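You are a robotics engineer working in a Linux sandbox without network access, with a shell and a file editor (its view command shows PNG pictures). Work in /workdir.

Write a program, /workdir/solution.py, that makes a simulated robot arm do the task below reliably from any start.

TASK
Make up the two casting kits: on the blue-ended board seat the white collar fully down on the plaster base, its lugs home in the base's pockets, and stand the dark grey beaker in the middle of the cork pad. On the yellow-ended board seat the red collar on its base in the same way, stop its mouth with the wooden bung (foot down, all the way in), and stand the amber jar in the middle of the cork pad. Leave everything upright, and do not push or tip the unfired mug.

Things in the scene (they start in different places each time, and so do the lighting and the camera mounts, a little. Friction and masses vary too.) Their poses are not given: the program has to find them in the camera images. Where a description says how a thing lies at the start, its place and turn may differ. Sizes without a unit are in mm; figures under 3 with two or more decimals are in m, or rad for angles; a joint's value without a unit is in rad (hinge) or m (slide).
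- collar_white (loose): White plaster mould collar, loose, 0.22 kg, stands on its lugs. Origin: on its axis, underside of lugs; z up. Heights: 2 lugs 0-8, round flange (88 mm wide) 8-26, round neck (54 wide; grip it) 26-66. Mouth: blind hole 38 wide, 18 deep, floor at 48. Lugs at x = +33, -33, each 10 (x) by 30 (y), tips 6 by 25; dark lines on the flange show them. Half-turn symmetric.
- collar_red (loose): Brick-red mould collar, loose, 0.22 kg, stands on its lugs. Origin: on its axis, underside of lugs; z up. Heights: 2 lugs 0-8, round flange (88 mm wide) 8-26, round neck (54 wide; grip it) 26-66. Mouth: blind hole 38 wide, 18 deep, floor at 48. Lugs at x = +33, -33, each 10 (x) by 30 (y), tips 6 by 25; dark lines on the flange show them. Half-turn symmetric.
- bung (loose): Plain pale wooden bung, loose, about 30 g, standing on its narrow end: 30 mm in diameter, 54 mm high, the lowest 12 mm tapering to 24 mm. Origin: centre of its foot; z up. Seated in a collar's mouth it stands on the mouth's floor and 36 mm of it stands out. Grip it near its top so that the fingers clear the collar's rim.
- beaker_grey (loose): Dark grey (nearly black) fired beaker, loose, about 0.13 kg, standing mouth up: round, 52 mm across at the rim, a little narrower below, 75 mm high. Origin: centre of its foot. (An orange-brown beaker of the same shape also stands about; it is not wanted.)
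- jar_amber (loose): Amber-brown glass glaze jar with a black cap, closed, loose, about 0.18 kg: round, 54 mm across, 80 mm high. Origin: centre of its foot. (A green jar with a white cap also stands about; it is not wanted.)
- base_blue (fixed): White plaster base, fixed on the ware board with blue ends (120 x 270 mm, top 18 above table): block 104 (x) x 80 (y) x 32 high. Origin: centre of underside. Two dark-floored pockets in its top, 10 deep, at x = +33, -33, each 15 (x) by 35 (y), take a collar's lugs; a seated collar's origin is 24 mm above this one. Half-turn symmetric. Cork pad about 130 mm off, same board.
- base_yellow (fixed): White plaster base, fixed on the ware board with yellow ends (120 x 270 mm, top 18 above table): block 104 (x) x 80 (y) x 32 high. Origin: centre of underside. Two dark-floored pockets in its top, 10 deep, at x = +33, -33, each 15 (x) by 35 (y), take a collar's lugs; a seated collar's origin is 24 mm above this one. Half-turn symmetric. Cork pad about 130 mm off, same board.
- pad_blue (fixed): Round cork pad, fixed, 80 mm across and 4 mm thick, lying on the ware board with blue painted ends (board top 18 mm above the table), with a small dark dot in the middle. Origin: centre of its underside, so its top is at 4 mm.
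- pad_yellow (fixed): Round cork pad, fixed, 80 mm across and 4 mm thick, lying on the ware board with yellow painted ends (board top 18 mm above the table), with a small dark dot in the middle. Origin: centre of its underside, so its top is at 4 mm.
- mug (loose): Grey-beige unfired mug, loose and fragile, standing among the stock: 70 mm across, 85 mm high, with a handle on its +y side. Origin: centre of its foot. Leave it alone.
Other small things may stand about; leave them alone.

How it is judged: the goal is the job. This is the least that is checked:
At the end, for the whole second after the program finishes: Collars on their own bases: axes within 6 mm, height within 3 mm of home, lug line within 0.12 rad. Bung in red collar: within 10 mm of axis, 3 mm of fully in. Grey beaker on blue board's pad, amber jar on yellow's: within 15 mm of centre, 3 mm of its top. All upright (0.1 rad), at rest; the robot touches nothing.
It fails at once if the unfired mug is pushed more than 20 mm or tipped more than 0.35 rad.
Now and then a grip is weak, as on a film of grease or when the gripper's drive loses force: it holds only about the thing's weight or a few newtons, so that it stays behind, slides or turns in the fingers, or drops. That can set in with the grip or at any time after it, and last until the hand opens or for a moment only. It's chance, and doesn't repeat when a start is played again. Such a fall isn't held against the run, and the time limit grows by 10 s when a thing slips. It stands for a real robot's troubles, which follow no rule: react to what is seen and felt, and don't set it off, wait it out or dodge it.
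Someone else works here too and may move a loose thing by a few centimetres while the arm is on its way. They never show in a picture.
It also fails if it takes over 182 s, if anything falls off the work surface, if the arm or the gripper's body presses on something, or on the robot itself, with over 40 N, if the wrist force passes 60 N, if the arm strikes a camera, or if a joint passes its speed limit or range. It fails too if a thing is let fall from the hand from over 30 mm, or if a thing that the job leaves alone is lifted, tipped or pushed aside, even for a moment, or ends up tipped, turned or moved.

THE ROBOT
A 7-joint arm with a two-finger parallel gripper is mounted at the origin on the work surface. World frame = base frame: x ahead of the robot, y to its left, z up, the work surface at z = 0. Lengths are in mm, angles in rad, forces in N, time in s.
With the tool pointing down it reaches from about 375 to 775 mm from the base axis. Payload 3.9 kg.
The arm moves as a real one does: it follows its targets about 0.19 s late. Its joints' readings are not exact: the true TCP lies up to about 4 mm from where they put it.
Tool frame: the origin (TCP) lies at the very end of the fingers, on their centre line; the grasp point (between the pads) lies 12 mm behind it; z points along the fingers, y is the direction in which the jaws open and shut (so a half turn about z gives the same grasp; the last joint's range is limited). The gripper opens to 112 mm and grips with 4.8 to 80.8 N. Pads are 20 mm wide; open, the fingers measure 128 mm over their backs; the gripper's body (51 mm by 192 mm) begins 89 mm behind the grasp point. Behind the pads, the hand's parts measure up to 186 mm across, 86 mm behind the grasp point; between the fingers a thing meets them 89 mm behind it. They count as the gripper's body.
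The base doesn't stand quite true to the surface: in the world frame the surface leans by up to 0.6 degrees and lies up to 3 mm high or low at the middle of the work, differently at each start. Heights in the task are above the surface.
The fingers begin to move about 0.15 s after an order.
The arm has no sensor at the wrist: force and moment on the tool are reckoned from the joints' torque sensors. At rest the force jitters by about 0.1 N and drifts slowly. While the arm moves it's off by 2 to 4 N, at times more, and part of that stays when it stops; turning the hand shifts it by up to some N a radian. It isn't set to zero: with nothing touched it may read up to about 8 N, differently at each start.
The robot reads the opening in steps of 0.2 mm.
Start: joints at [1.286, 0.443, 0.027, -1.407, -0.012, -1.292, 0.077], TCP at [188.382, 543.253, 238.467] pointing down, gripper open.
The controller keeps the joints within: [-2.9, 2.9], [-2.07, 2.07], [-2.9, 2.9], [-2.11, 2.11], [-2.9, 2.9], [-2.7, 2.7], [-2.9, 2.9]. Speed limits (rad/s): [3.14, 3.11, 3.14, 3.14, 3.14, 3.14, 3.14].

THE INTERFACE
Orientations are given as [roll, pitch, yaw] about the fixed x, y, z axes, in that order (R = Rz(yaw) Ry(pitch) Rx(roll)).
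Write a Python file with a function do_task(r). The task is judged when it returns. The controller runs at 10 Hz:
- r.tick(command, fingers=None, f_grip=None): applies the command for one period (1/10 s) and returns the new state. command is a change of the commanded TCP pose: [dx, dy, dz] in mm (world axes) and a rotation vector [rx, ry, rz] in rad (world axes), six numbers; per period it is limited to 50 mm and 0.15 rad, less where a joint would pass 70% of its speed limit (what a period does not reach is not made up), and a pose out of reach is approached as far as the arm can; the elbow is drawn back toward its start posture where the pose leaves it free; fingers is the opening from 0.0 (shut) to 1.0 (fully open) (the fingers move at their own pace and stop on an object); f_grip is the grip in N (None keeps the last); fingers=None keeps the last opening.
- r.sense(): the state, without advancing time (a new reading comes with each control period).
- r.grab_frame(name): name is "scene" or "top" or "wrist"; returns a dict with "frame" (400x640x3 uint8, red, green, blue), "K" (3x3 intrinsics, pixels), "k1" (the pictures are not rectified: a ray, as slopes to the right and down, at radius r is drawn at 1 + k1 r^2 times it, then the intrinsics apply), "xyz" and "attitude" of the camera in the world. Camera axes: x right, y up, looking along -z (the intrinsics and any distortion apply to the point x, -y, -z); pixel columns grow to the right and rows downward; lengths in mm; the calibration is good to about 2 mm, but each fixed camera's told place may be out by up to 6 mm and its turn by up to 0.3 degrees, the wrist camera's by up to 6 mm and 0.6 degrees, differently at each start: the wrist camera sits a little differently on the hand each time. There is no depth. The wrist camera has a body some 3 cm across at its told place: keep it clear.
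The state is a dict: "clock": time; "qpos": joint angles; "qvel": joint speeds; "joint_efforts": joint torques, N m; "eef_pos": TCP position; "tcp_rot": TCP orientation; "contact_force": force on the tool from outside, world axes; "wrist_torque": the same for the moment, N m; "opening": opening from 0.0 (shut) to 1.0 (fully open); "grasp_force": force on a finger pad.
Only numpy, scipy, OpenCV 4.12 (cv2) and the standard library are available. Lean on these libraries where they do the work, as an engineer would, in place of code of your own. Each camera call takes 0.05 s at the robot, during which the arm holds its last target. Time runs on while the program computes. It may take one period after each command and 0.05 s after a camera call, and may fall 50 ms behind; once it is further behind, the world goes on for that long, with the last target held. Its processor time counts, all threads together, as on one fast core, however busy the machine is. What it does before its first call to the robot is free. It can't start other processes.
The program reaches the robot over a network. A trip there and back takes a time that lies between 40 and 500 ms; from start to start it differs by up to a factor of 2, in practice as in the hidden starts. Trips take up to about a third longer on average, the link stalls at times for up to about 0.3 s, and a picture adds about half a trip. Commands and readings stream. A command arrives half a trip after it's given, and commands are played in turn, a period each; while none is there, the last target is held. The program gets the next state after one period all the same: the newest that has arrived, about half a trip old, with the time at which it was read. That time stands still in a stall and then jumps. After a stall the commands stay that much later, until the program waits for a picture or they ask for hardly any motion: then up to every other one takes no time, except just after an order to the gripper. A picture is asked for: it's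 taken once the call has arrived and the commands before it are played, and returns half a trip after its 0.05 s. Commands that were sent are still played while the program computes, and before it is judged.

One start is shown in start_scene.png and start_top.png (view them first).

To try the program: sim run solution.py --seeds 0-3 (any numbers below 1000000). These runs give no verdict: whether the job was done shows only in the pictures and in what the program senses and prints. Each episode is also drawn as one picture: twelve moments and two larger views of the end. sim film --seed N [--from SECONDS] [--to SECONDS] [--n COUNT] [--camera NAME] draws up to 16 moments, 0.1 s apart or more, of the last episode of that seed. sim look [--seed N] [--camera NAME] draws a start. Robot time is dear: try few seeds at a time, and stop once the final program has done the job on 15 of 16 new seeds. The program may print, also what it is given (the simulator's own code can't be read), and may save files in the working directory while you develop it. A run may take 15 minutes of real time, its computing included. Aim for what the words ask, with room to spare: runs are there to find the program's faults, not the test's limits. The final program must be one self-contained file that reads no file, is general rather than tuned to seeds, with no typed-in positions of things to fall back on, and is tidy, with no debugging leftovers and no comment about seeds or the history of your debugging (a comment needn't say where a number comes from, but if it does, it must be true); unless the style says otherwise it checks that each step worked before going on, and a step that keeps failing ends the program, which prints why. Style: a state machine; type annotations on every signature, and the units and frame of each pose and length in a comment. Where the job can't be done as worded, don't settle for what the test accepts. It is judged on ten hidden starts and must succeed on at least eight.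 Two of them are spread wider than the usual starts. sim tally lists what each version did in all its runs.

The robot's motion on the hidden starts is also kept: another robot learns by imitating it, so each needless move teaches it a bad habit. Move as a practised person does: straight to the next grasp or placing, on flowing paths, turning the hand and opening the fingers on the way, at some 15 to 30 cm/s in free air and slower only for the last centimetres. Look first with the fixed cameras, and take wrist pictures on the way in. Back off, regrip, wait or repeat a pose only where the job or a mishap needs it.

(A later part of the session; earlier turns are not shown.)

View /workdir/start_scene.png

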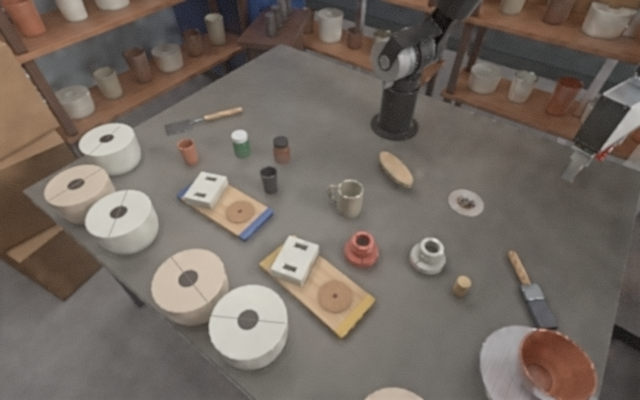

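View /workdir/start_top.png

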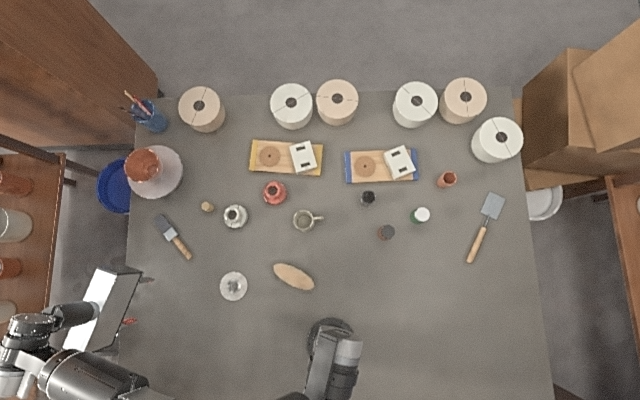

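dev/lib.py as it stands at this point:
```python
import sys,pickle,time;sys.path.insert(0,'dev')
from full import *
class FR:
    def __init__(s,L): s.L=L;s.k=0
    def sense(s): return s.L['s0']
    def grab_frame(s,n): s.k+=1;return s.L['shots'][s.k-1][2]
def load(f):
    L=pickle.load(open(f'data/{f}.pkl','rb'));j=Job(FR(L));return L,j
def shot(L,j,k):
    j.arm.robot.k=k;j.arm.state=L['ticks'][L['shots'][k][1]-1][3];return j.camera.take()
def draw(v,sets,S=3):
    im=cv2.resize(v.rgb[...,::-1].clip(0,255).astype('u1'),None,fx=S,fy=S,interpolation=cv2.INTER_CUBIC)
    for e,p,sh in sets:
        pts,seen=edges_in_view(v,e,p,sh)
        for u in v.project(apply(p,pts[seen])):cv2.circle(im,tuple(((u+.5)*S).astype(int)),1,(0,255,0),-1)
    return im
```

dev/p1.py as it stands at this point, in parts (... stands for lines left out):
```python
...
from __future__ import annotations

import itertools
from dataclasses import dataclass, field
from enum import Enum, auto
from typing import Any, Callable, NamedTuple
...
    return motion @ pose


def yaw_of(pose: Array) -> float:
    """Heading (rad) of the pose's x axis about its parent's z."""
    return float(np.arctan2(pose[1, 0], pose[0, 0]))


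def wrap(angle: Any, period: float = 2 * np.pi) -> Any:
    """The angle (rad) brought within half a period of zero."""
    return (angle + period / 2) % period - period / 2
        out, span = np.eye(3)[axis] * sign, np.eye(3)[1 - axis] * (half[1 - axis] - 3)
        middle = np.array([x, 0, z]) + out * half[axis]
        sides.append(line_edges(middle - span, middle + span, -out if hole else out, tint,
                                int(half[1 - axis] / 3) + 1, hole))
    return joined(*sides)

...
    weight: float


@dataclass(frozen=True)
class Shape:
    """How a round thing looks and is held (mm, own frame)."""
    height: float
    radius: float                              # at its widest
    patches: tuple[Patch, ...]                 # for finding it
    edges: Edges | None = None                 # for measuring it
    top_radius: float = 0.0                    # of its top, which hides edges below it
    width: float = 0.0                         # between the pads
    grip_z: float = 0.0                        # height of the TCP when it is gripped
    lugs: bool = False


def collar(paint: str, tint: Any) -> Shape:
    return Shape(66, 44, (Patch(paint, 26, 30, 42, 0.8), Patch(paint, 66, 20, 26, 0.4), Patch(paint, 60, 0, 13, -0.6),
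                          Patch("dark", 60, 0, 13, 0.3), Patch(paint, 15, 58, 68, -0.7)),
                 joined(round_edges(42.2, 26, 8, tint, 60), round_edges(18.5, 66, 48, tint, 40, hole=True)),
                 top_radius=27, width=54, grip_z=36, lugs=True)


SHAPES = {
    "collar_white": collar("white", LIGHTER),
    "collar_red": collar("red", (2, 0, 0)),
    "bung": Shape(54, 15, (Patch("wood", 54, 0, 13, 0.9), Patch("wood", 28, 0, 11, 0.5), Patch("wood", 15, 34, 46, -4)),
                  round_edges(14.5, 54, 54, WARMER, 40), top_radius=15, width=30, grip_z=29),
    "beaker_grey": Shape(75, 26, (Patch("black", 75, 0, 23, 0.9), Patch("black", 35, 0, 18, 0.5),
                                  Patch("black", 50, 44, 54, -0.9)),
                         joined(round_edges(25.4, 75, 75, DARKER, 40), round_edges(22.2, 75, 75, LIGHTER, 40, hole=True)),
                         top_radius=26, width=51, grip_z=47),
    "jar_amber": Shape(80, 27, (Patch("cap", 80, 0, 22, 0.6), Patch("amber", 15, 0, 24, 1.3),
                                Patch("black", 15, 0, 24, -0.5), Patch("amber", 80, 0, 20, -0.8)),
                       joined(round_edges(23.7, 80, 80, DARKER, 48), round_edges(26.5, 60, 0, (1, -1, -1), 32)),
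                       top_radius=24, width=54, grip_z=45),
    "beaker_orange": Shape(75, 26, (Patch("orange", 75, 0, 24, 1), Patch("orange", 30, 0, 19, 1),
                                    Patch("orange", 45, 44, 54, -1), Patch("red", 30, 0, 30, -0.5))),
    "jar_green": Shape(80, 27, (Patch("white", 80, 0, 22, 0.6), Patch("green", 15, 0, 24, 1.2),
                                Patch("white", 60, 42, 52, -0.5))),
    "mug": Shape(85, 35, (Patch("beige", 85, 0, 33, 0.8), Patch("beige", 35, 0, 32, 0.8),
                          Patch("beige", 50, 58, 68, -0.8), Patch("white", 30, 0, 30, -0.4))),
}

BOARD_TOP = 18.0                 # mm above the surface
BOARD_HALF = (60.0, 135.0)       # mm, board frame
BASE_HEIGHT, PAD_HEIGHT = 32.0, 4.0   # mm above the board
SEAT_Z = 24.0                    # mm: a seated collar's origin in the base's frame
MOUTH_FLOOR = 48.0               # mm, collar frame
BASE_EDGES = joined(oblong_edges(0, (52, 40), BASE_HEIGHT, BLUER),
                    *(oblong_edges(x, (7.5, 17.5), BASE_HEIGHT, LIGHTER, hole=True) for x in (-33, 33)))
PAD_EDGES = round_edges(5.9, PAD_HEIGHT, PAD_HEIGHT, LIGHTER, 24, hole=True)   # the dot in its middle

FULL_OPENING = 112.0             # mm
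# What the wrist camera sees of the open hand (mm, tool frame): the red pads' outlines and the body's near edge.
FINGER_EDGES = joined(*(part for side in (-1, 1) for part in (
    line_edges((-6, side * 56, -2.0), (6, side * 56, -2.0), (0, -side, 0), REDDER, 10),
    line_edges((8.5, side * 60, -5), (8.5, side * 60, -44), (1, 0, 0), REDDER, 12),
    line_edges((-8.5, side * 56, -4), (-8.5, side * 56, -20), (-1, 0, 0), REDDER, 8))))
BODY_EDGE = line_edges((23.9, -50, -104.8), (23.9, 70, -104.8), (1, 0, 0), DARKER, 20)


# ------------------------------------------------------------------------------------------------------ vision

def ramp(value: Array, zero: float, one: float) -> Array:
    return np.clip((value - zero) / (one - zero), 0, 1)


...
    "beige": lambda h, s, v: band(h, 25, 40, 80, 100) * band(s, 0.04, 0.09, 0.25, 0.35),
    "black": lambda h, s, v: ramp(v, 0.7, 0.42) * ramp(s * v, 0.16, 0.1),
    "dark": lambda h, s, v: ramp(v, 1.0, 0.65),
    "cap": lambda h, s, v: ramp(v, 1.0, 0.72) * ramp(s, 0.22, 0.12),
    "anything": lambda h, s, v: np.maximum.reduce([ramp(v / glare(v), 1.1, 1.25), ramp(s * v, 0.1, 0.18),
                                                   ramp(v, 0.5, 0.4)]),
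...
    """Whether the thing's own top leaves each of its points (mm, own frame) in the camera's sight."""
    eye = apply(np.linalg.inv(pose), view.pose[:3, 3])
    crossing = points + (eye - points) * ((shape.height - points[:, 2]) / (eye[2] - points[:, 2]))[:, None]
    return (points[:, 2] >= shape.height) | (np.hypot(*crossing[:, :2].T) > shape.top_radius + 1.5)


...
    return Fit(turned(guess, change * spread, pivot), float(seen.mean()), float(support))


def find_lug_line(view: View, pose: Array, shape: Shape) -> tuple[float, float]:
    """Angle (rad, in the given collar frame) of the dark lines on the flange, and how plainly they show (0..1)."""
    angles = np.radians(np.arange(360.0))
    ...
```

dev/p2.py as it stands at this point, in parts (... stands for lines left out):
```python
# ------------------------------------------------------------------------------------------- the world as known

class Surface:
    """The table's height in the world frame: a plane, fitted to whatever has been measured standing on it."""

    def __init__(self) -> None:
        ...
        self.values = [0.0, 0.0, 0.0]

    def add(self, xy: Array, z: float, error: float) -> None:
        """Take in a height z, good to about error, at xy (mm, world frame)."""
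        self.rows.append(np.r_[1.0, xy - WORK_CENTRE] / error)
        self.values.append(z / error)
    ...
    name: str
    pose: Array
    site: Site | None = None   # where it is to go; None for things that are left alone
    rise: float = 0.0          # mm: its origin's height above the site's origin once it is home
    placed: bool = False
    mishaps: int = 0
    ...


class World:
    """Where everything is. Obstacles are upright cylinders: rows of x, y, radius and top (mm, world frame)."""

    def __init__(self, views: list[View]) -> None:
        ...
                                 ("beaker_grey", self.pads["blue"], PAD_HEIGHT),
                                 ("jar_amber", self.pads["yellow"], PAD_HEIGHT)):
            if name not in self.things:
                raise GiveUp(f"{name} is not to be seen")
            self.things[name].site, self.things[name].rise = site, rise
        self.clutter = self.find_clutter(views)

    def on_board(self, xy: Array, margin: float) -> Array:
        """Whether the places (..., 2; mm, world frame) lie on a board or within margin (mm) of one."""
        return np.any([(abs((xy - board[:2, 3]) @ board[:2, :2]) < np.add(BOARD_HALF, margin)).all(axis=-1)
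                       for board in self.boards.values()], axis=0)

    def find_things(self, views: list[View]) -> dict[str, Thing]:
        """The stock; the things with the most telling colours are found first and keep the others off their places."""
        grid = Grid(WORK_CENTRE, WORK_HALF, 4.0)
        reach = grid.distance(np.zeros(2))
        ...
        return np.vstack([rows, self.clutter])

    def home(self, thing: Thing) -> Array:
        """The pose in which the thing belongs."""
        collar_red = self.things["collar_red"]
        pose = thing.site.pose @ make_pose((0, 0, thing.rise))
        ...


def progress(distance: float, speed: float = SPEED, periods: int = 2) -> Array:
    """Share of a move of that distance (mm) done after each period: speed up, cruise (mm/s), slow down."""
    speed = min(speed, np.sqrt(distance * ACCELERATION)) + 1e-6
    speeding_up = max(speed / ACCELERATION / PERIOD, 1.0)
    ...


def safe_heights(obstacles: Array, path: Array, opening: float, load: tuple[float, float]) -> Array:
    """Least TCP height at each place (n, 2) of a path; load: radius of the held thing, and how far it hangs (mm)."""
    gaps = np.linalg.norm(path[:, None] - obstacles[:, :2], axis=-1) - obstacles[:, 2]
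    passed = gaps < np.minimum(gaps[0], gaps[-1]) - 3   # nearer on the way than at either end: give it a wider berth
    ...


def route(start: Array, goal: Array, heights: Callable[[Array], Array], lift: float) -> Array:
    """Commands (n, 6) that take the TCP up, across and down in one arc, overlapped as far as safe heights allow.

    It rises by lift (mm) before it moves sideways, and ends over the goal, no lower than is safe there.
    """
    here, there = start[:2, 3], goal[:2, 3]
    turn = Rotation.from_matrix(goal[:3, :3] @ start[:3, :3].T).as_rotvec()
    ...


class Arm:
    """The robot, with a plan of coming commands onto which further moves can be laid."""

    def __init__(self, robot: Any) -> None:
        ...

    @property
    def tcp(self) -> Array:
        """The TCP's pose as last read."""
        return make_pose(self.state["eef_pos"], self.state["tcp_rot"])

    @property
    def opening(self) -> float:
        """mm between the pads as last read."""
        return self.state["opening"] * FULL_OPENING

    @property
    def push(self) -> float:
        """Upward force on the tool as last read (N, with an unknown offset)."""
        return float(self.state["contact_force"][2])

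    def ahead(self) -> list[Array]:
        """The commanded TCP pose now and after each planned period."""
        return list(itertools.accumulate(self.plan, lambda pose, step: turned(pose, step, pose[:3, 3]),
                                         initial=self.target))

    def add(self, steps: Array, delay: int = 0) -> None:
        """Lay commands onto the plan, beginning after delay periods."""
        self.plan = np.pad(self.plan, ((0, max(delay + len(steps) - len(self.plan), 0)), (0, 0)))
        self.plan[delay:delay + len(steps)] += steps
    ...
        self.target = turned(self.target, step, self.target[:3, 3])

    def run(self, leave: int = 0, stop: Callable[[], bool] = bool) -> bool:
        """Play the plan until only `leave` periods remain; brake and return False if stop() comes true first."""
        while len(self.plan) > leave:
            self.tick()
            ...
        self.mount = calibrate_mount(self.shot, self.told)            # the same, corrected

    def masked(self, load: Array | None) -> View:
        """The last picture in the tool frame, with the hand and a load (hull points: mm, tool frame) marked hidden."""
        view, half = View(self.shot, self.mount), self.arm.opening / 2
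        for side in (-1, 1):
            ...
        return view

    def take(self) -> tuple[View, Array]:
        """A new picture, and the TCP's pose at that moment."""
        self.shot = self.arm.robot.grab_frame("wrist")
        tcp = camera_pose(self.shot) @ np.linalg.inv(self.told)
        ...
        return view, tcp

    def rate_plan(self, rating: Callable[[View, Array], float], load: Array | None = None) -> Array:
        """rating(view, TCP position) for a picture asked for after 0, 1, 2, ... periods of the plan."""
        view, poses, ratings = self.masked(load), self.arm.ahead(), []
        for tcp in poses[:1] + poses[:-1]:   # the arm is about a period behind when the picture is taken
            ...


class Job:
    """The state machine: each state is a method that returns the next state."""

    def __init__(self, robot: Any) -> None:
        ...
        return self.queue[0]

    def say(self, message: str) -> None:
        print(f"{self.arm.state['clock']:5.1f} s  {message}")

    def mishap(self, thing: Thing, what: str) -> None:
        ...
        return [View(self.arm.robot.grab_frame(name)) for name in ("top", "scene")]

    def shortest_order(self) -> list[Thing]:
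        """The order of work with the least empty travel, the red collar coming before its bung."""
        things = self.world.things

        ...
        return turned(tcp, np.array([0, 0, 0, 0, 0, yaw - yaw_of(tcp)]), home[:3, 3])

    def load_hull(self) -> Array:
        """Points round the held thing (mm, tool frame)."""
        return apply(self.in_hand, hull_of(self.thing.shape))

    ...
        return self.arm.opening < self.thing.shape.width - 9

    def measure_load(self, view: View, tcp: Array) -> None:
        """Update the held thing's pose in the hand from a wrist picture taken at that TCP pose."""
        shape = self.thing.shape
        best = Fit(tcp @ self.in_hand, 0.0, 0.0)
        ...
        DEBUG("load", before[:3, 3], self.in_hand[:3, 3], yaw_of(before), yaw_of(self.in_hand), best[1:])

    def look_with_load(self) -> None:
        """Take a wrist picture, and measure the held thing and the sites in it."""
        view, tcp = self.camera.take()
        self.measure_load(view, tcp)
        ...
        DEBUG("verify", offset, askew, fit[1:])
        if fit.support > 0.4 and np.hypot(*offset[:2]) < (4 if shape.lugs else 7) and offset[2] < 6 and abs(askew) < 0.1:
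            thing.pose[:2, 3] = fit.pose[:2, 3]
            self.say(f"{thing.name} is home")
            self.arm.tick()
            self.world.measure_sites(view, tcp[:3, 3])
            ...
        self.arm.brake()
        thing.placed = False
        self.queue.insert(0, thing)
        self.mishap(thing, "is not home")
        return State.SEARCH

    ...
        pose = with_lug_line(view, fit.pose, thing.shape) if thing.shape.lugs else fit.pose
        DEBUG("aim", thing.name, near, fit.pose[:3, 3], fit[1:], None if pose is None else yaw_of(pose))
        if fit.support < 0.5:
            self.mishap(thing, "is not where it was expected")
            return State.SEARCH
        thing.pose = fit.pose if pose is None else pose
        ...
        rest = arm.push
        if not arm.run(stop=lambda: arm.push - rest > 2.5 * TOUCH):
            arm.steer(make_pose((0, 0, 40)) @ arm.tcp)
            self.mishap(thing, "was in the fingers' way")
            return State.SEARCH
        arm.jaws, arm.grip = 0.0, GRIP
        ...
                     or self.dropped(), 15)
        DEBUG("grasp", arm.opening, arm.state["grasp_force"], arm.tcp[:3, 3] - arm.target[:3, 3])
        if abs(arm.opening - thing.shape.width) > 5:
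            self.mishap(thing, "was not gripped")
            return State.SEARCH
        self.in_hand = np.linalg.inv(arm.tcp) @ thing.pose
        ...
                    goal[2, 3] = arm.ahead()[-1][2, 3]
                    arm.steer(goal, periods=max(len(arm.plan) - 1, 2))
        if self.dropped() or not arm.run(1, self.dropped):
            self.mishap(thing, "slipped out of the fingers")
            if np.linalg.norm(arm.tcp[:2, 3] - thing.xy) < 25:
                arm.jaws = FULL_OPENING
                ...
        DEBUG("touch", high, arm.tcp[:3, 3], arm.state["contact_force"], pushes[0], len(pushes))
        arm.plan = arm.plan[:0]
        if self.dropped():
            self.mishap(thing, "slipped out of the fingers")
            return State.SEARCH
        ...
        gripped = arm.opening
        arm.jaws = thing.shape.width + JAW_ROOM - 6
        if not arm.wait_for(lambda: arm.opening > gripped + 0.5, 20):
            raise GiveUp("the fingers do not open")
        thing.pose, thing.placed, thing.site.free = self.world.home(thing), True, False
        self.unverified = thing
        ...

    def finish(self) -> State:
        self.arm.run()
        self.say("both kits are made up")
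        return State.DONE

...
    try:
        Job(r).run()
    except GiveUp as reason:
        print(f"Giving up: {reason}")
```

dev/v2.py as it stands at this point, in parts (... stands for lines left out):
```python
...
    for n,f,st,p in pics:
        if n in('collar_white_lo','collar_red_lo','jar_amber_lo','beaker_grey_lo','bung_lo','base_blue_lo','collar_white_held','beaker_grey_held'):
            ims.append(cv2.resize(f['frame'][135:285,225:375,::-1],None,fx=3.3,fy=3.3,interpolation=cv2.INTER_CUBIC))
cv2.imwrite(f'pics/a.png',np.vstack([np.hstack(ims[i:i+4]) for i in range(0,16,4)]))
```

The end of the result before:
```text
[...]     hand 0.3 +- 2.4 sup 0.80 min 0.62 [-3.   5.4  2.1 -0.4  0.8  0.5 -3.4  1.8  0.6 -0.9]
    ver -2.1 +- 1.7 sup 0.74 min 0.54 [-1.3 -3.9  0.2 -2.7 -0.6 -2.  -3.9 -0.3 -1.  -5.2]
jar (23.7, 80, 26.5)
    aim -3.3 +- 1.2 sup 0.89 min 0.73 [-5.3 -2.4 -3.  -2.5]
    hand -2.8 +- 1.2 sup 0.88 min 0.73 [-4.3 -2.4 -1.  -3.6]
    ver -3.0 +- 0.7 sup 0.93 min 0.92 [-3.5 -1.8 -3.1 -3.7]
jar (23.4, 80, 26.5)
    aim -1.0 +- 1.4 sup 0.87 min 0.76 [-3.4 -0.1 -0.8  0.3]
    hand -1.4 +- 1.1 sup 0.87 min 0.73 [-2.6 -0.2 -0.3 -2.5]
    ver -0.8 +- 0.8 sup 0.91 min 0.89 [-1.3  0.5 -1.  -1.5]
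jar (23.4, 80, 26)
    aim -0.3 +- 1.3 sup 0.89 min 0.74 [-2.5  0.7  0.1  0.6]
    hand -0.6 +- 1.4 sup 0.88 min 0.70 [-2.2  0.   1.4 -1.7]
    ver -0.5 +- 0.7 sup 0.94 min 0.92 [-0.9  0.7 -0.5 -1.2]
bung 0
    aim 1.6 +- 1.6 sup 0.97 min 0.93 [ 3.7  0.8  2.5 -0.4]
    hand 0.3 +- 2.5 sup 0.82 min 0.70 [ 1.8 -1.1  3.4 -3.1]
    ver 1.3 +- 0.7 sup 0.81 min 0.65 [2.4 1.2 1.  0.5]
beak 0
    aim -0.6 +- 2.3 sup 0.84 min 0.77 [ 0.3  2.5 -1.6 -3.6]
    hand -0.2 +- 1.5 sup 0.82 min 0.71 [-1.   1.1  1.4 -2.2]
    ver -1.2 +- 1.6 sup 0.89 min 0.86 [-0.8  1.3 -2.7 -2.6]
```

```bash
cd /workdir; cat > dev/kin.py <<'E'
import pickle,numpy as np,glob
from scipy.spatial.transform import Rotation as R
from scipy.optimize import least_squares
np.set_printoptions(precision=2,suppress=True,linewidth=200)
S=[t[3] for f in glob.glob('data/[rd]*.pkl') for t in pickle.load(open(f,'rb'))['ticks'][::15]]
Q=np.array([s['qpos'] for s in S]);P=np.array([s['eef_pos'] for s in S]);print(Q.min(0),Q.max(0))
def fk(x,q):
    r=R.identity(len(q));p=np.zeros((len(q),3))
    for i,(ax,sg) in enumerate(zip('zyzyzyz',(1,1,1,-1,1,-1,1))):
        p=p+r.apply(x[i*3:i*3+3]);r=r*R.from_euler(ax,sg*q[:,i])
    return p,r
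o=least_squares(lambda x:np.r_[(fk(x,Q)[0]-P).ravel(),x*np.tile([.01,.01,1e-4],7)],np.zeros(21));print(o.x.reshape(7,3),o.fun.std())
print((fk(o.x,Q)[1].inv()*R.from_euler('xyz',[s['tcp_rot'] for s in S])).as_euler('xyz')[::60])
for f,t,p in (('r2',6.1,(483,-15)),('r3',2.1,(528,484)),('d8',9.2,None),('d9',16.8,None)):
    L=pickle.load(open(f'data/{f}.pkl','rb'));p=p or [a[2][:2] for _,a in L['notes'] if a[0]=='aim' and a[1]=='collar_white'][0]
    print(f,[(round(s['clock'],1),int(np.linalg.norm(s['eef_pos'][:2]-p)),int(s['eef_pos'][2])) for *_,s in L['ticks'] if abs(s['clock']-t)<.45])
E
python3 dev/kin.py
```

```text
[-0.8   0.27 -0.38 -2.09 -0.2  -1.39 -1.06] [ 1.29  0.9   0.27 -1.02  0.27 -0.63  1.26]
[[ -0.     0.   138.32]
 [  0.    38.2  138.31]
 [  0.    38.2  232.81]
 [ -0.   -34.35 232.81]
 [  0.   -34.35 193.45]
 [ -0.   -23.15 193.45]
 [  0.   -23.15 351.41]] 0.031757875526442804
[[ 0.   -0.   -3.14]
 [ 0.    0.   -3.14]
 [ 0.    0.    3.14]
 [ 0.    0.    3.14]]
r2 [(5.7, 233, 131), (5.8, 211, 131), (5.9, 186, 131), (6.0, 164, 130), (6.1, 146, 131), (6.2, 126, 131), (6.3, 112, 131), (6.4, 103, 131), (6.5, 100, 131)]
r3 [(1.7, 287, 242), (1.8, 262, 242), (1.9, 236, 242), (2.0, 209, 241), (2.1, 182, 236), (2.2, 157, 225), (2.3, 133, 213), (2.4, 109, 199), (2.5, 84, 184)]
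d8 [(8.8, 193, 203), (8.9, 173, 200), (9.0, 151, 193), (9.1, 130, 182), (9.2, 103, 166), (9.3, 80, 151), (9.4, 55, 135)]
d9 [(16.4, 252, 166), (16.5, 225, 149), (16.6, 201, 134), (16.8, 163, 111), (16.9, 159, 109), (17.0, 156, 105), (17.1, 156, 101), (17.2, 156, 85)]
```

```bash
cd /workdir; python3 - <<'E'
s=open('dev/p1.py').read()
a=s.index("@dataclass(frozen=True)\nclass Shape");b=s.index("BOARD_TOP = 18.0")
s=s[:a]+'''@dataclass(frozen=True)
class Shape:
    """How a round thing looks and is held (mm, own frame)."""
    profile: tuple[tuple[float, float], ...]   # radius and z, from foot to top
    patches: tuple[Patch, ...]                 # for finding it upright
    edges: Edges | None = None                 # for measuring it upright
    grip_z: float = 0.0                        # height of the TCP when it is gripped upright
    width: float = 0.0                         # between the pads
    lugs: bool = False
    paint: str = ""                            # of its side, for finding it lying down
    tint: tuple[float, ...] = LIGHTER          # of its outline against the table
    hold_z: float = 0.0                        # where along its axis it is gripped lying down
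    side_tilts: tuple[float, ...] = (0.0,)     # rad: how far its axis may point up when it lies

    @property
    def height(self) -> float:
        return self.profile[-1][1]

    @property
    def radius(self) -> float:
        return max(radius for radius, _ in self.profile)

    @property
    def hull(self) -> Array:
        """Points (mm, own frame) whose convex hull holds the thing."""
        return np.vstack([circle(radius, z) for radius, z in self.profile])


def collar(paint: str, tint: tuple[float, ...]) -> Shape:
    return Shape(((42, 8), (43, 26), (27, 26), (27, 66)),
                 (Patch(paint, 26, 30, 42, 0.8), Patch(paint, 66, 20, 26, 0.4), Patch(paint, 60, 0, 13, -0.6),
                  Patch("dark", 60, 0, 13, 0.3), Patch(paint, 15, 58, 68, -0.7)),
                 joined(round_edges(42, 26, 8, tint, 60), round_edges(18.5, 66, 50, (2, 0, 0), 48, hole=True)),
                 grip_z=36, width=54, lugs=True, paint=paint, tint=tint, hold_z=48, side_tilts=(-0.38, 0.0))


BEAKER, JAR = ((19, 0), (26, 75)), ((27, 0), (27, 56), (22, 64), (23.5, 66), (23.5, 80))
SHAPES = {
    "collar_white": collar("white", LIGHTER),
    "collar_red": collar("red", REDDER),
    "bung": Shape(((12, 0), (15, 12), (15, 54)),
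                  (Patch("wood", 54, 0, 13, 0.9), Patch("wood", 28, 0, 11, 0.5), Patch("wood", 15, 34, 46, -4)),
                  round_edges(14.6, 54, 54, WARMER, 40), grip_z=29, width=30, paint="wood", tint=WARMER, hold_z=33),
    "beaker_grey": Shape(BEAKER,
                         (Patch("black", 75, 0, 23, 0.9), Patch("black", 35, 0, 18, 0.5),
                          Patch("black", 50, 44, 54, -0.9)),
                         joined(round_edges(25.4, 75, 75, DARKER, 40), round_edges(22.2, 75, 75, LIGHTER, 40, True)),
                         grip_z=47, width=51, paint="charcoal", tint=DARKER, hold_z=42, side_tilts=(0.09,)),
    "jar_amber": Shape(JAR,
                       (Patch("charcoal", 80, 0, 22, 0.6), Patch("amber", 15, 0, 24, 1.3),
                        Patch("black", 15, 0, 24, -0.5), Patch("amber", 80, 0, 20, -0.8)),
                       joined(round_edges(23.4, 80, 80, DARKER, 48), round_edges(26, 60, 0, (1, -1, -1), 32)),
                       grip_z=45, width=53, paint="amber", tint=(0, -1.5, -1.5), hold_z=40),
    "beaker_orange": Shape(BEAKER, (Patch("orange", 75, 0, 24, 1), Patch("orange", 30, 0, 19, 1),
                                    Patch("orange", 45, 44, 54, -1), Patch("red", 30, 0, 30, -0.5))),
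    "jar_green": Shape(JAR, (Patch("white", 80, 0, 22, 0.6), Patch("green", 15, 0, 24, 1.2),
                             Patch("white", 60, 42, 52, -0.5))),
    "mug": Shape(((35, 0), (35, 85)), (Patch("beige", 85, 0, 33, 0.8), Patch("beige", 35, 0, 32, 0.8),
                                       Patch("beige", 50, 58, 68, -0.8), Patch("white", 30, 0, 30, -0.4))),
}
MUG_HANDLE = 28.0                # mm that it may stand out, on any side

'''+s[b:]
s=s.replace('"cap": lambda','"charcoal": lambda').replace("shape.top_radius + 1.5","shape.profile[-1][0] + 1.5")
s=s.replace("int(half[1 - axis] / 3) + 1, hole))","int(half[1 - axis] / 2) + 1, hole))")
s=s.replace("from dataclasses import dataclass, field","from dataclasses import dataclass")
s=s.replace('''def yaw_of(pose''','''def raised(pose: Array, by: float) -> Array:
    """The pose moved up by so many mm along its parent's z."""
    return make_pose((0, 0, by)) @ pose


def yaw_of(pose''')
s=s.replace('''def wrap(angle''','''def tilt_of(pose: Array) -> float:
    """Angle (rad) between the pose's z axis and its parent's."""
    return float(np.arccos(np.clip(pose[2, 2], -1, 1)))


def levelled(pose: Array) -> Array:
    """The pose turned about its own origin, by the least angle, so that its z axis points up."""
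    axis = np.cross(pose[:3, 2], (0, 0, 1))
    return turned(pose, np.r_[0, 0, 0, axis * tilt_of(pose) / max(np.linalg.norm(axis), 1e-9)], pose[:3, 3])


def bearing(pose: Array) -> float:
    """Direction (rad) of the pose's origin from the robot's base."""
    return float(np.arctan2(pose[1, 3], pose[0, 3]))


def wrap(angle''')
s=s.replace('''def find_lug_line(''','''def outline_edges(shape: Shape, eye: Array) -> Edges:
    """The outline of a round thing in any attitude, as seen from the point eye (mm, own frame)."""
    parts, up = [], np.array([0.0, 0.0, 1.0])
    rims = [(*shape.profile[0], -1), (*shape.profile[-1], 1)]
    for (r0, z0), (r1, z1) in itertools.pairwise(shape.profile):
        if z0 == z1:
            rims.append((r0, z0, 1))
        elif z1 - z0 > 5:
            for side in (-1, 1):
                angle = np.arctan2(eye[1], eye[0]) + side * np.arccos(min(r0 / np.hypot(*eye[:2]), 1))
                out = np.array([np.cos(angle), np.sin(angle), 0])
                parts.append(line_edges(r0 * out + (z0 + 1) * up, r1 * out + (z1 - 1) * up, out, shape.tint,
                                        int((z1 - z0) / 2.5)))
    for radius, z, facing in rims:
        rim = round_edges(radius, z, z, shape.tint, 48)
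        sight = (eye - rim.points) / np.linalg.norm(eye - rim.points, axis=1, keepdims=True)
        outlined = -np.sign(sight[:, 2] * facing) * (sight * rim.out).sum(axis=1) > 0.4
        parts.append(Edges(*(column[outlined] for column in rim._replace(out=rim.out + facing * up))))
    return joined(*parts)


def fit_fallen(view: View, shape: Shape, guess: Array, reach: float) -> Fit:
    """Measure a thing that lies on its side near the guessed pose, searching reach pixels round it."""
    fit = Fit(guess, 0.0, 0.0)
    for pixels in (reach, 2):
        edges = outline_edges(shape, apply(np.linalg.inv(fit.pose), view.pose[:3, 3]))
        fit = fit_edges(view, edges, fit.pose, (4, 4, 1, 0.02, 0.02, 0.15), pixels,
                        pivot=apply(fit.pose, np.array([0, 0, shape.height / 2])))
    return fit


def find_lug_line(''')
open('dev/p1.py','w').write(s)
E
cat > dev/p2.py <<'E'


def with_lug_line(view: View, pose: Array, shape: Shape) -> Array | None:
    """The thing's pose, turned so that its x axis lies along its dark lines; None if it has some and they are unseen."""
    if not shape.lugs:
        return pose
    angle, plainness = find_lug_line(view, pose, shape)
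    return pose @ make_pose((0, 0, 0), (0, 0, wrap(angle, np.pi))) if plainness > 0.1 else None


def painted(view: View, shape: Shape, pose: Array) -> float:
    """Share of the thing's side, at that pose, that shows its paint."""
    body = np.vstack([circle(0.7 * shape.profile[0][0], z, 8) for z in np.linspace(8, 0.65 * shape.height, 5)])
    pixels = view.project(apply(pose, body))
    return float(sample(view.paint(shape.paint), pixels[None]).sum() / max(view.shows(pixels).sum(), 1))


def find_upright(view: View, shape: Shape, grid: Grid, z: float, allowed: Array, boards: Array, settled: bool) -> Fit:
    """Find a thing standing at about height z (mm, world frame) on one of the grid's allowed places.

    Unless it is known to be settled flat, it may stand higher or lower and, if it is a collar, lean.
    """
    scores, allowed = grid.match([view], shape, z, boards), allowed.copy()
    lean = 0.15 if shape.lugs and not settled else 0.003
    best = Fit(np.eye(4), 0.0, 0.0)
    for _ in range(3):
        score, xy = grid.peak(scores, allowed)
        if score < 0.3 or best.support > 0.7:
            break
        fit = fit_edges(view, shape.edges, make_pose((*xy, z)), (4, 4, 2 if settled else 6, lean, lean, 1e-4), 9, shape)
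        if not settled:
            fit = fit_edges(view, shape.edges, fit.pose, (3, 3, 4, lean, lean, 1e-4), 2, shape)
        if fit.seen > 0.25 and fit.support > best.support:
            best = fit
        allowed &= grid.distance(xy) > 10
    return best


def lying_pose(shape: Shape, middle: Array, z: float, heading: float, tilt: float) -> Array:
    """Pose of a thing on its side at height z, its middle over a place (mm, world frame), its top toward heading."""
    pose = make_pose((0, 0, 0), (0, np.pi / 2 - tilt, heading))
    pose[:2, 3] = middle - pose[:2, 2] * shape.height / 2
    pose[2, 3] = z - apply(pose, shape.hull)[:, 2].min()
    return pose


def find_fallen(view: View, shape: Shape, grid: Grid, z: float, allowed: Array, boards: Array) -> Fit:
    """Find a thing lying on its side at height z (mm, world frame) on one of the grid's allowed places."""
    layer = grid.paint([view], shape.paint, z + shape.profile[-1][0]) * ~boards
    radii, heights = np.transpose(shape.profile)
    headings, scores = np.arange(24) * np.pi / 12, []
    for heading in headings:
        along, across = np.moveaxis(grid.offsets(75) @ turn2(heading), -1, 0)
        along = along + shape.height / 2
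        beyond = np.maximum.reduce([abs(across) - np.interp(along, heights, radii), heights[0] - along,
                                    along - heights[-1]])
        inside, round_it = ramp(beyond, 0, -grid.step), band(beyond, 0, grid.step, 10, 14)
        scores.append(cv2.filter2D(layer, -1, inside / inside.sum() - round_it / round_it.sum()))
    scores, allowed = np.array(scores), allowed.copy()
    best = Fit(np.eye(4), 0.0, 0.0)
    for _ in range(3):
        score, xy = grid.peak(scores.max(axis=0), allowed)
        if score < 0.25 or best.support > 0.7:
            break
        heading = headings[scores[:, grid.distance(xy) == 0].argmax()]
        for flip, tilt in itertools.product((0, np.pi), shape.side_tilts):
            fit = fit_fallen(view, shape, lying_pose(shape, xy, z, heading + flip, tilt), 7)
            support = fit.support * min(painted(view, shape, fit.pose) / 0.7, 1)
            if fit.seen > 0.6 and support > best.support:
                best = fit._replace(support=support)
        allowed &= grid.distance(xy) > 25
    return best


# ------------------------------------------------------------------------------------------- the world as known

class Surface:
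    """The table's height in the world frame: a plane, fitted to whatever has been measured standing on it."""

    def __init__(self) -> None:
        self.rows = list(np.diag([1 / 4.0, 1 / 0.008, 1 / 0.008]))   # priors on height (mm) and the two slopes
        self.values = [0.0, 0.0, 0.0]

    def add(self, xy: Array, z: float, error: float) -> None:
        """Take in a height z, good to about error, at xy (mm, world frame)."""
        self.rows.append(np.r_[1.0, xy - WORK_CENTRE] / error)
        self.values.append(z / error)

    def height(self, xy: Array) -> float:
        return float(np.r_[1.0, xy - WORK_CENTRE] @ np.linalg.lstsq(self.rows, self.values, rcond=None)[0])


@dataclass(eq=False)
class Site:
    """A base or a pad. A measurement is the better the nearer the hand was, since the joints' errors then cancel."""
    pose: Array
    is_base: bool
    measured_from: float = np.inf   # mm from the hand when it was best seen as a whole
    pinned_from: float = np.inf     # mm from the hand when its place was best seen, if only by its corners
    free: bool = True

    @property
    def edges(self) -> Edges:
        return BASE_EDGES if self.is_base else PAD_EDGES

    def sighting(self, view: View, hand: Array) -> tuple[float, float]:
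        """Its distance (mm) from the TCP at hand (mm, world frame), and the share of it in this view."""
        return (float(np.linalg.norm(hand[:2] - self.pose[:2, 3])),
                float(edges_in_view(view, self.edges, self.pose, None)[1].mean()))


@dataclass(eq=False)
class Thing:
    name: str
    pose: Array
    site: Site | None = None   # where it is to go; None for things that are left alone
    rise: float = 0.0          # mm: its origin's height above the site's origin once it is home
    placed: bool = False
    settled: bool = True       # whether it is known to stand flat on the table
    mishaps: int = 0

    @property
    def shape(self) -> Shape:
        return SHAPES[self.name]

    @property
    def xy(self) -> Array:
        """The place of its middle (mm, world frame)."""
        return self.pose[:2, 3] + self.pose[:2, 2] * self.shape.height / 2

    @property
    def fallen(self) -> bool:
        return tilt_of(self.pose) > 0.8


class Obstacles(NamedTuple):
    """Upright boxes with rounded corners, one row each (mm and rad, world frame)."""
    centre: Array
    half: Array
    yaw: Array
    rounding: Array
    top: Array

    def gaps(self, xy: Array) -> Array:
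        """Level distance (mm) from each place (n, 2; world frame) to each box."""
        dx, dy = np.moveaxis(xy[:, None] - self.centre, -1, 0)
        cos, sin = np.cos(self.yaw), np.sin(self.yaw)
        return np.hypot(np.maximum(abs(cos * dx + sin * dy) - self.half[:, 0], 0),
                        np.maximum(abs(cos * dy - sin * dx) - self.half[:, 1], 0)) - self.rounding

    def near(self, xy: Array, reach: float) -> Obstacles:
        """The boxes within reach of a place (mm, world frame)."""
        return Obstacles(*(column[self.gaps(xy[None])[0] < reach] for column in self))


class World:
    """Where everything is."""

    def __init__(self, views: list[View]) -> None:
        self.surface = Surface()
        self.boards, self.bases, self.pads = {}, {}, {}
        for colour in ("blue", "yellow"):
            self.boards[colour], base, pad = find_board(views, colour)
            self.bases[colour], self.pads[colour] = Site(base, True), Site(pad, False)
        self.things = self.find_things(views)
        for name, site, rise in (("collar_white", self.bases["blue"], SEAT_Z),
                                 ("collar_red", self.bases["yellow"], SEAT_Z),
                                 ("bung", self.bases["yellow"], SEAT_Z + MOUTH_FLOOR),
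                                 ("beaker_grey", self.pads["blue"], PAD_HEIGHT),
                                 ("jar_amber", self.pads["yellow"], PAD_HEIGHT)):
            if name not in self.things:
                raise GiveUp(f"{name} is not to be seen")
            self.things[name].site, self.things[name].rise = site, rise
        self.clutter = self.find_clutter(views)

    def on_board(self, xy: Array, margin: float) -> Array:
        """Whether the places (..., 2; mm, world frame) lie on a board or within margin (mm) of one."""
        return np.any([(abs((xy - board[:2, 3]) @ board[:2, :2]) < np.add(BOARD_HALF, margin)).all(axis=-1)
                       for board in self.boards.values()], axis=0)

    def find_things(self, views: list[View]) -> dict[str, Thing]:
        """The stock; the things with the most telling colours are found first and keep the others off their places."""
        grid = Grid(WORK_CENTRE, WORK_HALF, 4.0)
        reach, boards = grid.distance(np.zeros(2)), self.on_board(grid.xy, 10)
        allowed = (reach < MAX_REACH + 25) & ~boards
        things = {}
        for name in ("collar_red", "jar_green", "collar_white", "beaker_grey", "beaker_orange", "jar_amber", "bung",
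                     "mug"):
            shape = SHAPES[name]
            nearest = MIN_REACH - (25 if shape.edges else 100)
            score, xy = grid.peak(grid.match(views, shape, 0.0, boards), allowed & (reach > nearest))
            if score > 0.25:
                things[name] = Thing(name, make_pose((*xy, 0)))
                allowed &= grid.distance(xy) > shape.radius + 20
        return things

    def find_clutter(self, views: list[View]) -> Array:
        """Rows of x, y and top (mm, world frame) for whatever else both fixed cameras show standing on the table."""
        masks = [cv2.morphologyEx(view.paint("anything"), cv2.MORPH_CLOSE, np.ones((7, 7))) for view in views]
        known = [apply(thing.pose, thing.shape.hull) for thing in self.things.values()]
        known += [apply(board, corners((-66, 66), (-138, 138), (0, BOARD_TOP + BASE_HEIGHT)))
                  for board in self.boards.values()]
        unknown = [mask.copy() for mask in masks]
        for (view, mask), points in itertools.product(zip(views, unknown), known):
            view.cover(mask, points, 3)
        grid = Grid(WORK_CENTRE, WORK_HALF, 12.0)

        def filled(images: list[Array], z: float) -> Array:
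            return np.all([grid.level(view, image, z) > 0.5 for view, image in zip(views, images)], axis=0)

        tops, standing = np.zeros(grid.xy.shape[:2]), ~self.on_board(grid.xy, 10)
        for z in np.arange(20.0, 221.0, 20.0):
            standing &= filled(masks, z)
            tops[standing & filled(unknown, z)] = z + 10
        return np.c_[grid.xy[tops > 0], tops[tops > 0]]

    def obstacles(self, without: Thing | None) -> Obstacles:
        """Everything on the table but one thing."""
        rows = [(x, y, 0, 0, 0, 10, top) for x, y, top in self.clutter]
        for thing in self.things.values():
            if thing is not without:
                shape, axis = thing.shape, thing.pose[:3, 2]
                rows.append((*thing.xy, np.hypot(*axis[:2]) * shape.height / 2, 0, np.arctan2(axis[1], axis[0]),
                             shape.radius + MUG_HANDLE * (thing.name == "mug"),
                             apply(thing.pose, shape.hull)[:, 2].max()))
        for colour, board in self.boards.items():
            base, pad = self.bases[colour].pose, self.pads[colour].pose
            top = self.surface.height(board[:2, 3]) + BOARD_TOP
            along = pad[:2, 3] - base[:2, 3]
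            rows += [(*(base[:2, 3] + along / 2), *BOARD_HALF[::-1], np.arctan2(along[1], along[0]), 2, top),
                     (*base[:2, 3], 52, 40, yaw_of(base), 1, top + BASE_HEIGHT),
                     (*pad[:2, 3], 0, 0, 0, 40, top + PAD_HEIGHT)]
        table = np.array(rows)
        return Obstacles(table[:, :2], table[:, 2:4], *table[:, 4:].T)

    def home(self, thing: Thing) -> Array:
        """The pose in which the thing belongs."""
        pose = raised(thing.site.pose, thing.rise)
        if thing.name == "bung":
            pose[:2, 3] = self.things["collar_red"].xy
        if not thing.site.is_base:
            pose[2, 3] = self.surface.height(pose[:2, 3]) + BOARD_TOP + thing.rise
        return pose

    def measure_sites(self, view: View, hand: Array) -> None:
        """Improve the free bases and pads from a wrist picture taken with the TCP at hand (mm, world frame)."""
        for site in (*self.bases.values(), *self.pads.values()):
            distance, share = site.sighting(view, hand)
            whole = share > WHOLE and distance < min(site.measured_from + 20, 400)
            glimpse = site.is_base and site.measured_from < np.inf and distance < min(site.pinned_from, CLOSE)
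            if not site.free or not (whole or glimpse):
                continue
            guess = site.pose.copy()
            if whole:
                guess[2, 3] = self.surface.height(guess[:2, 3]) + BOARD_TOP
            spread = (6, 6, 5, 0.003, 0.003, 0.1) if whole and site.is_base else (6, 6, 0.3, 1e-4, 1e-4, 0.004)
            fit = fit_edges(view, site.edges, guess, spread, 14 if site.measured_from == np.inf else 9)
            DEBUG("site", site.is_base, whole, distance, fit.pose[:3, 3], yaw_of(fit.pose), fit[1:])
            if fit.support < 0.7:
                continue
            site.pose, site.pinned_from = levelled(fit.pose), distance
            if whole:
                site.measured_from = distance
                if site.is_base:
                    self.surface.add(fit.pose[:2, 3], fit.pose[2, 3] - BOARD_TOP, 0.5 + distance / 150)

    def measure_standing(self, view: View, thing: Thing) -> Fit:
        """Find an upright thing in a wrist picture, within a few centimetres of where it is thought to be."""
        grid = Grid(thing.xy, 135, 3.0)
        z = self.surface.height(thing.xy) if thing.settled else thing.pose[2, 3]
        boards = self.on_board(grid.xy, 8) & thing.settled
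        return find_upright(view, thing.shape, grid, z, (grid.distance(thing.xy) < 65) & ~boards, boards, thing.settled)

    def follow_neighbours(self, view: View, of: Thing) -> None:
        """Notice, in a wrist picture, which of the things standing round one thing have been moved."""
        for thing in self.things.values():
            if (thing is of or not thing.settled or np.linalg.norm(thing.xy - of.xy) > 150
                    or not view.shows(view.project(apply(thing.pose, thing.shape.hull))).all()):
                continue
            grid = Grid(thing.xy, 120, 4.0)
            scores = grid.match([view], thing.shape, thing.pose[2, 3], self.on_board(grid.xy, 8))
            score, xy = grid.peak(scores, grid.distance(thing.xy) < 50)
            if score > max(grid.peak(scores, grid.distance(thing.xy) < 8)[0] + 0.15, 0.5):
                DEBUG("neighbour", thing.name, thing.xy, xy, score)
                thing.pose[:2, 3] = xy

    def look_for(self, view: View, thing: Thing, centre: Array, radius: float) -> Fit:
        """Find a thing, standing or lying, in a wrist picture within radius of centre (mm, world frame)."""
        grid, table = Grid(centre, radius + 75, 4.0), self.surface.height(centre)
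        allowed = grid.distance(centre) < radius
        for other in self.things.values():
            if other is not thing and not other.site:
                allowed &= grid.distance(other.xy) > 30
        shape, by_board, nowhere = thing.shape, allowed & self.on_board(grid.xy, 30), np.zeros_like(allowed)
        boards = self.on_board(grid.xy, 4) if shape.paint == "wood" else nowhere
        fits = [find_upright(view, shape, grid, table, allowed & ~boards, boards, False),
                find_fallen(view, shape, grid, table, allowed & ~self.on_board(grid.xy, -5), boards)]
        if shape.paint != "wood":
            fits += [find_upright(view, shape, grid, table + z, by_board, nowhere, False) for z in (BOARD_TOP, 45)]
            fits.append(find_fallen(view, shape, grid, table + BOARD_TOP, allowed & self.on_board(grid.xy, 0), nowhere))
        DEBUG("look_for", [(round(fit.seen, 2), round(fit.support, 2)) for fit in fits])
        return max(fits, key=lambda fit: fit.support * min(fit.seen / 0.6, 1))


WHOLE = 0.6     # share of a site that must be in view to measure it as a whole
CLOSE = 60.0    # mm from the hand within which the joints' errors hardly matter


# ------------------------------------------------------------------------------------------------------ motion

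PERIOD = 0.1                          # s
MIN_REACH, MAX_REACH = 375.0, 775.0   # mm from the base axis
SHOULDER = np.array([0, 0, 277.0])    # mm, world frame
WRIST = np.array([0, 0, -351.0])      # mm, tool frame
ARM_SPAN = (432.0, 830.0)             # mm from shoulder to wrist, between the elbow's stop and a straight arm
SPEED, ACCELERATION = 270.0, 750.0    # mm/s, mm/s^2
TURN_LEVER = 250.0                    # mm/rad: a turn is timed like a move of this length
HEADROOM = 18.0                       # mm kept above whatever is passed over
SIDE_ROOM, WIDE_BERTH = 10.0, 40.0    # mm kept beside things at the ends of a move, and on the way
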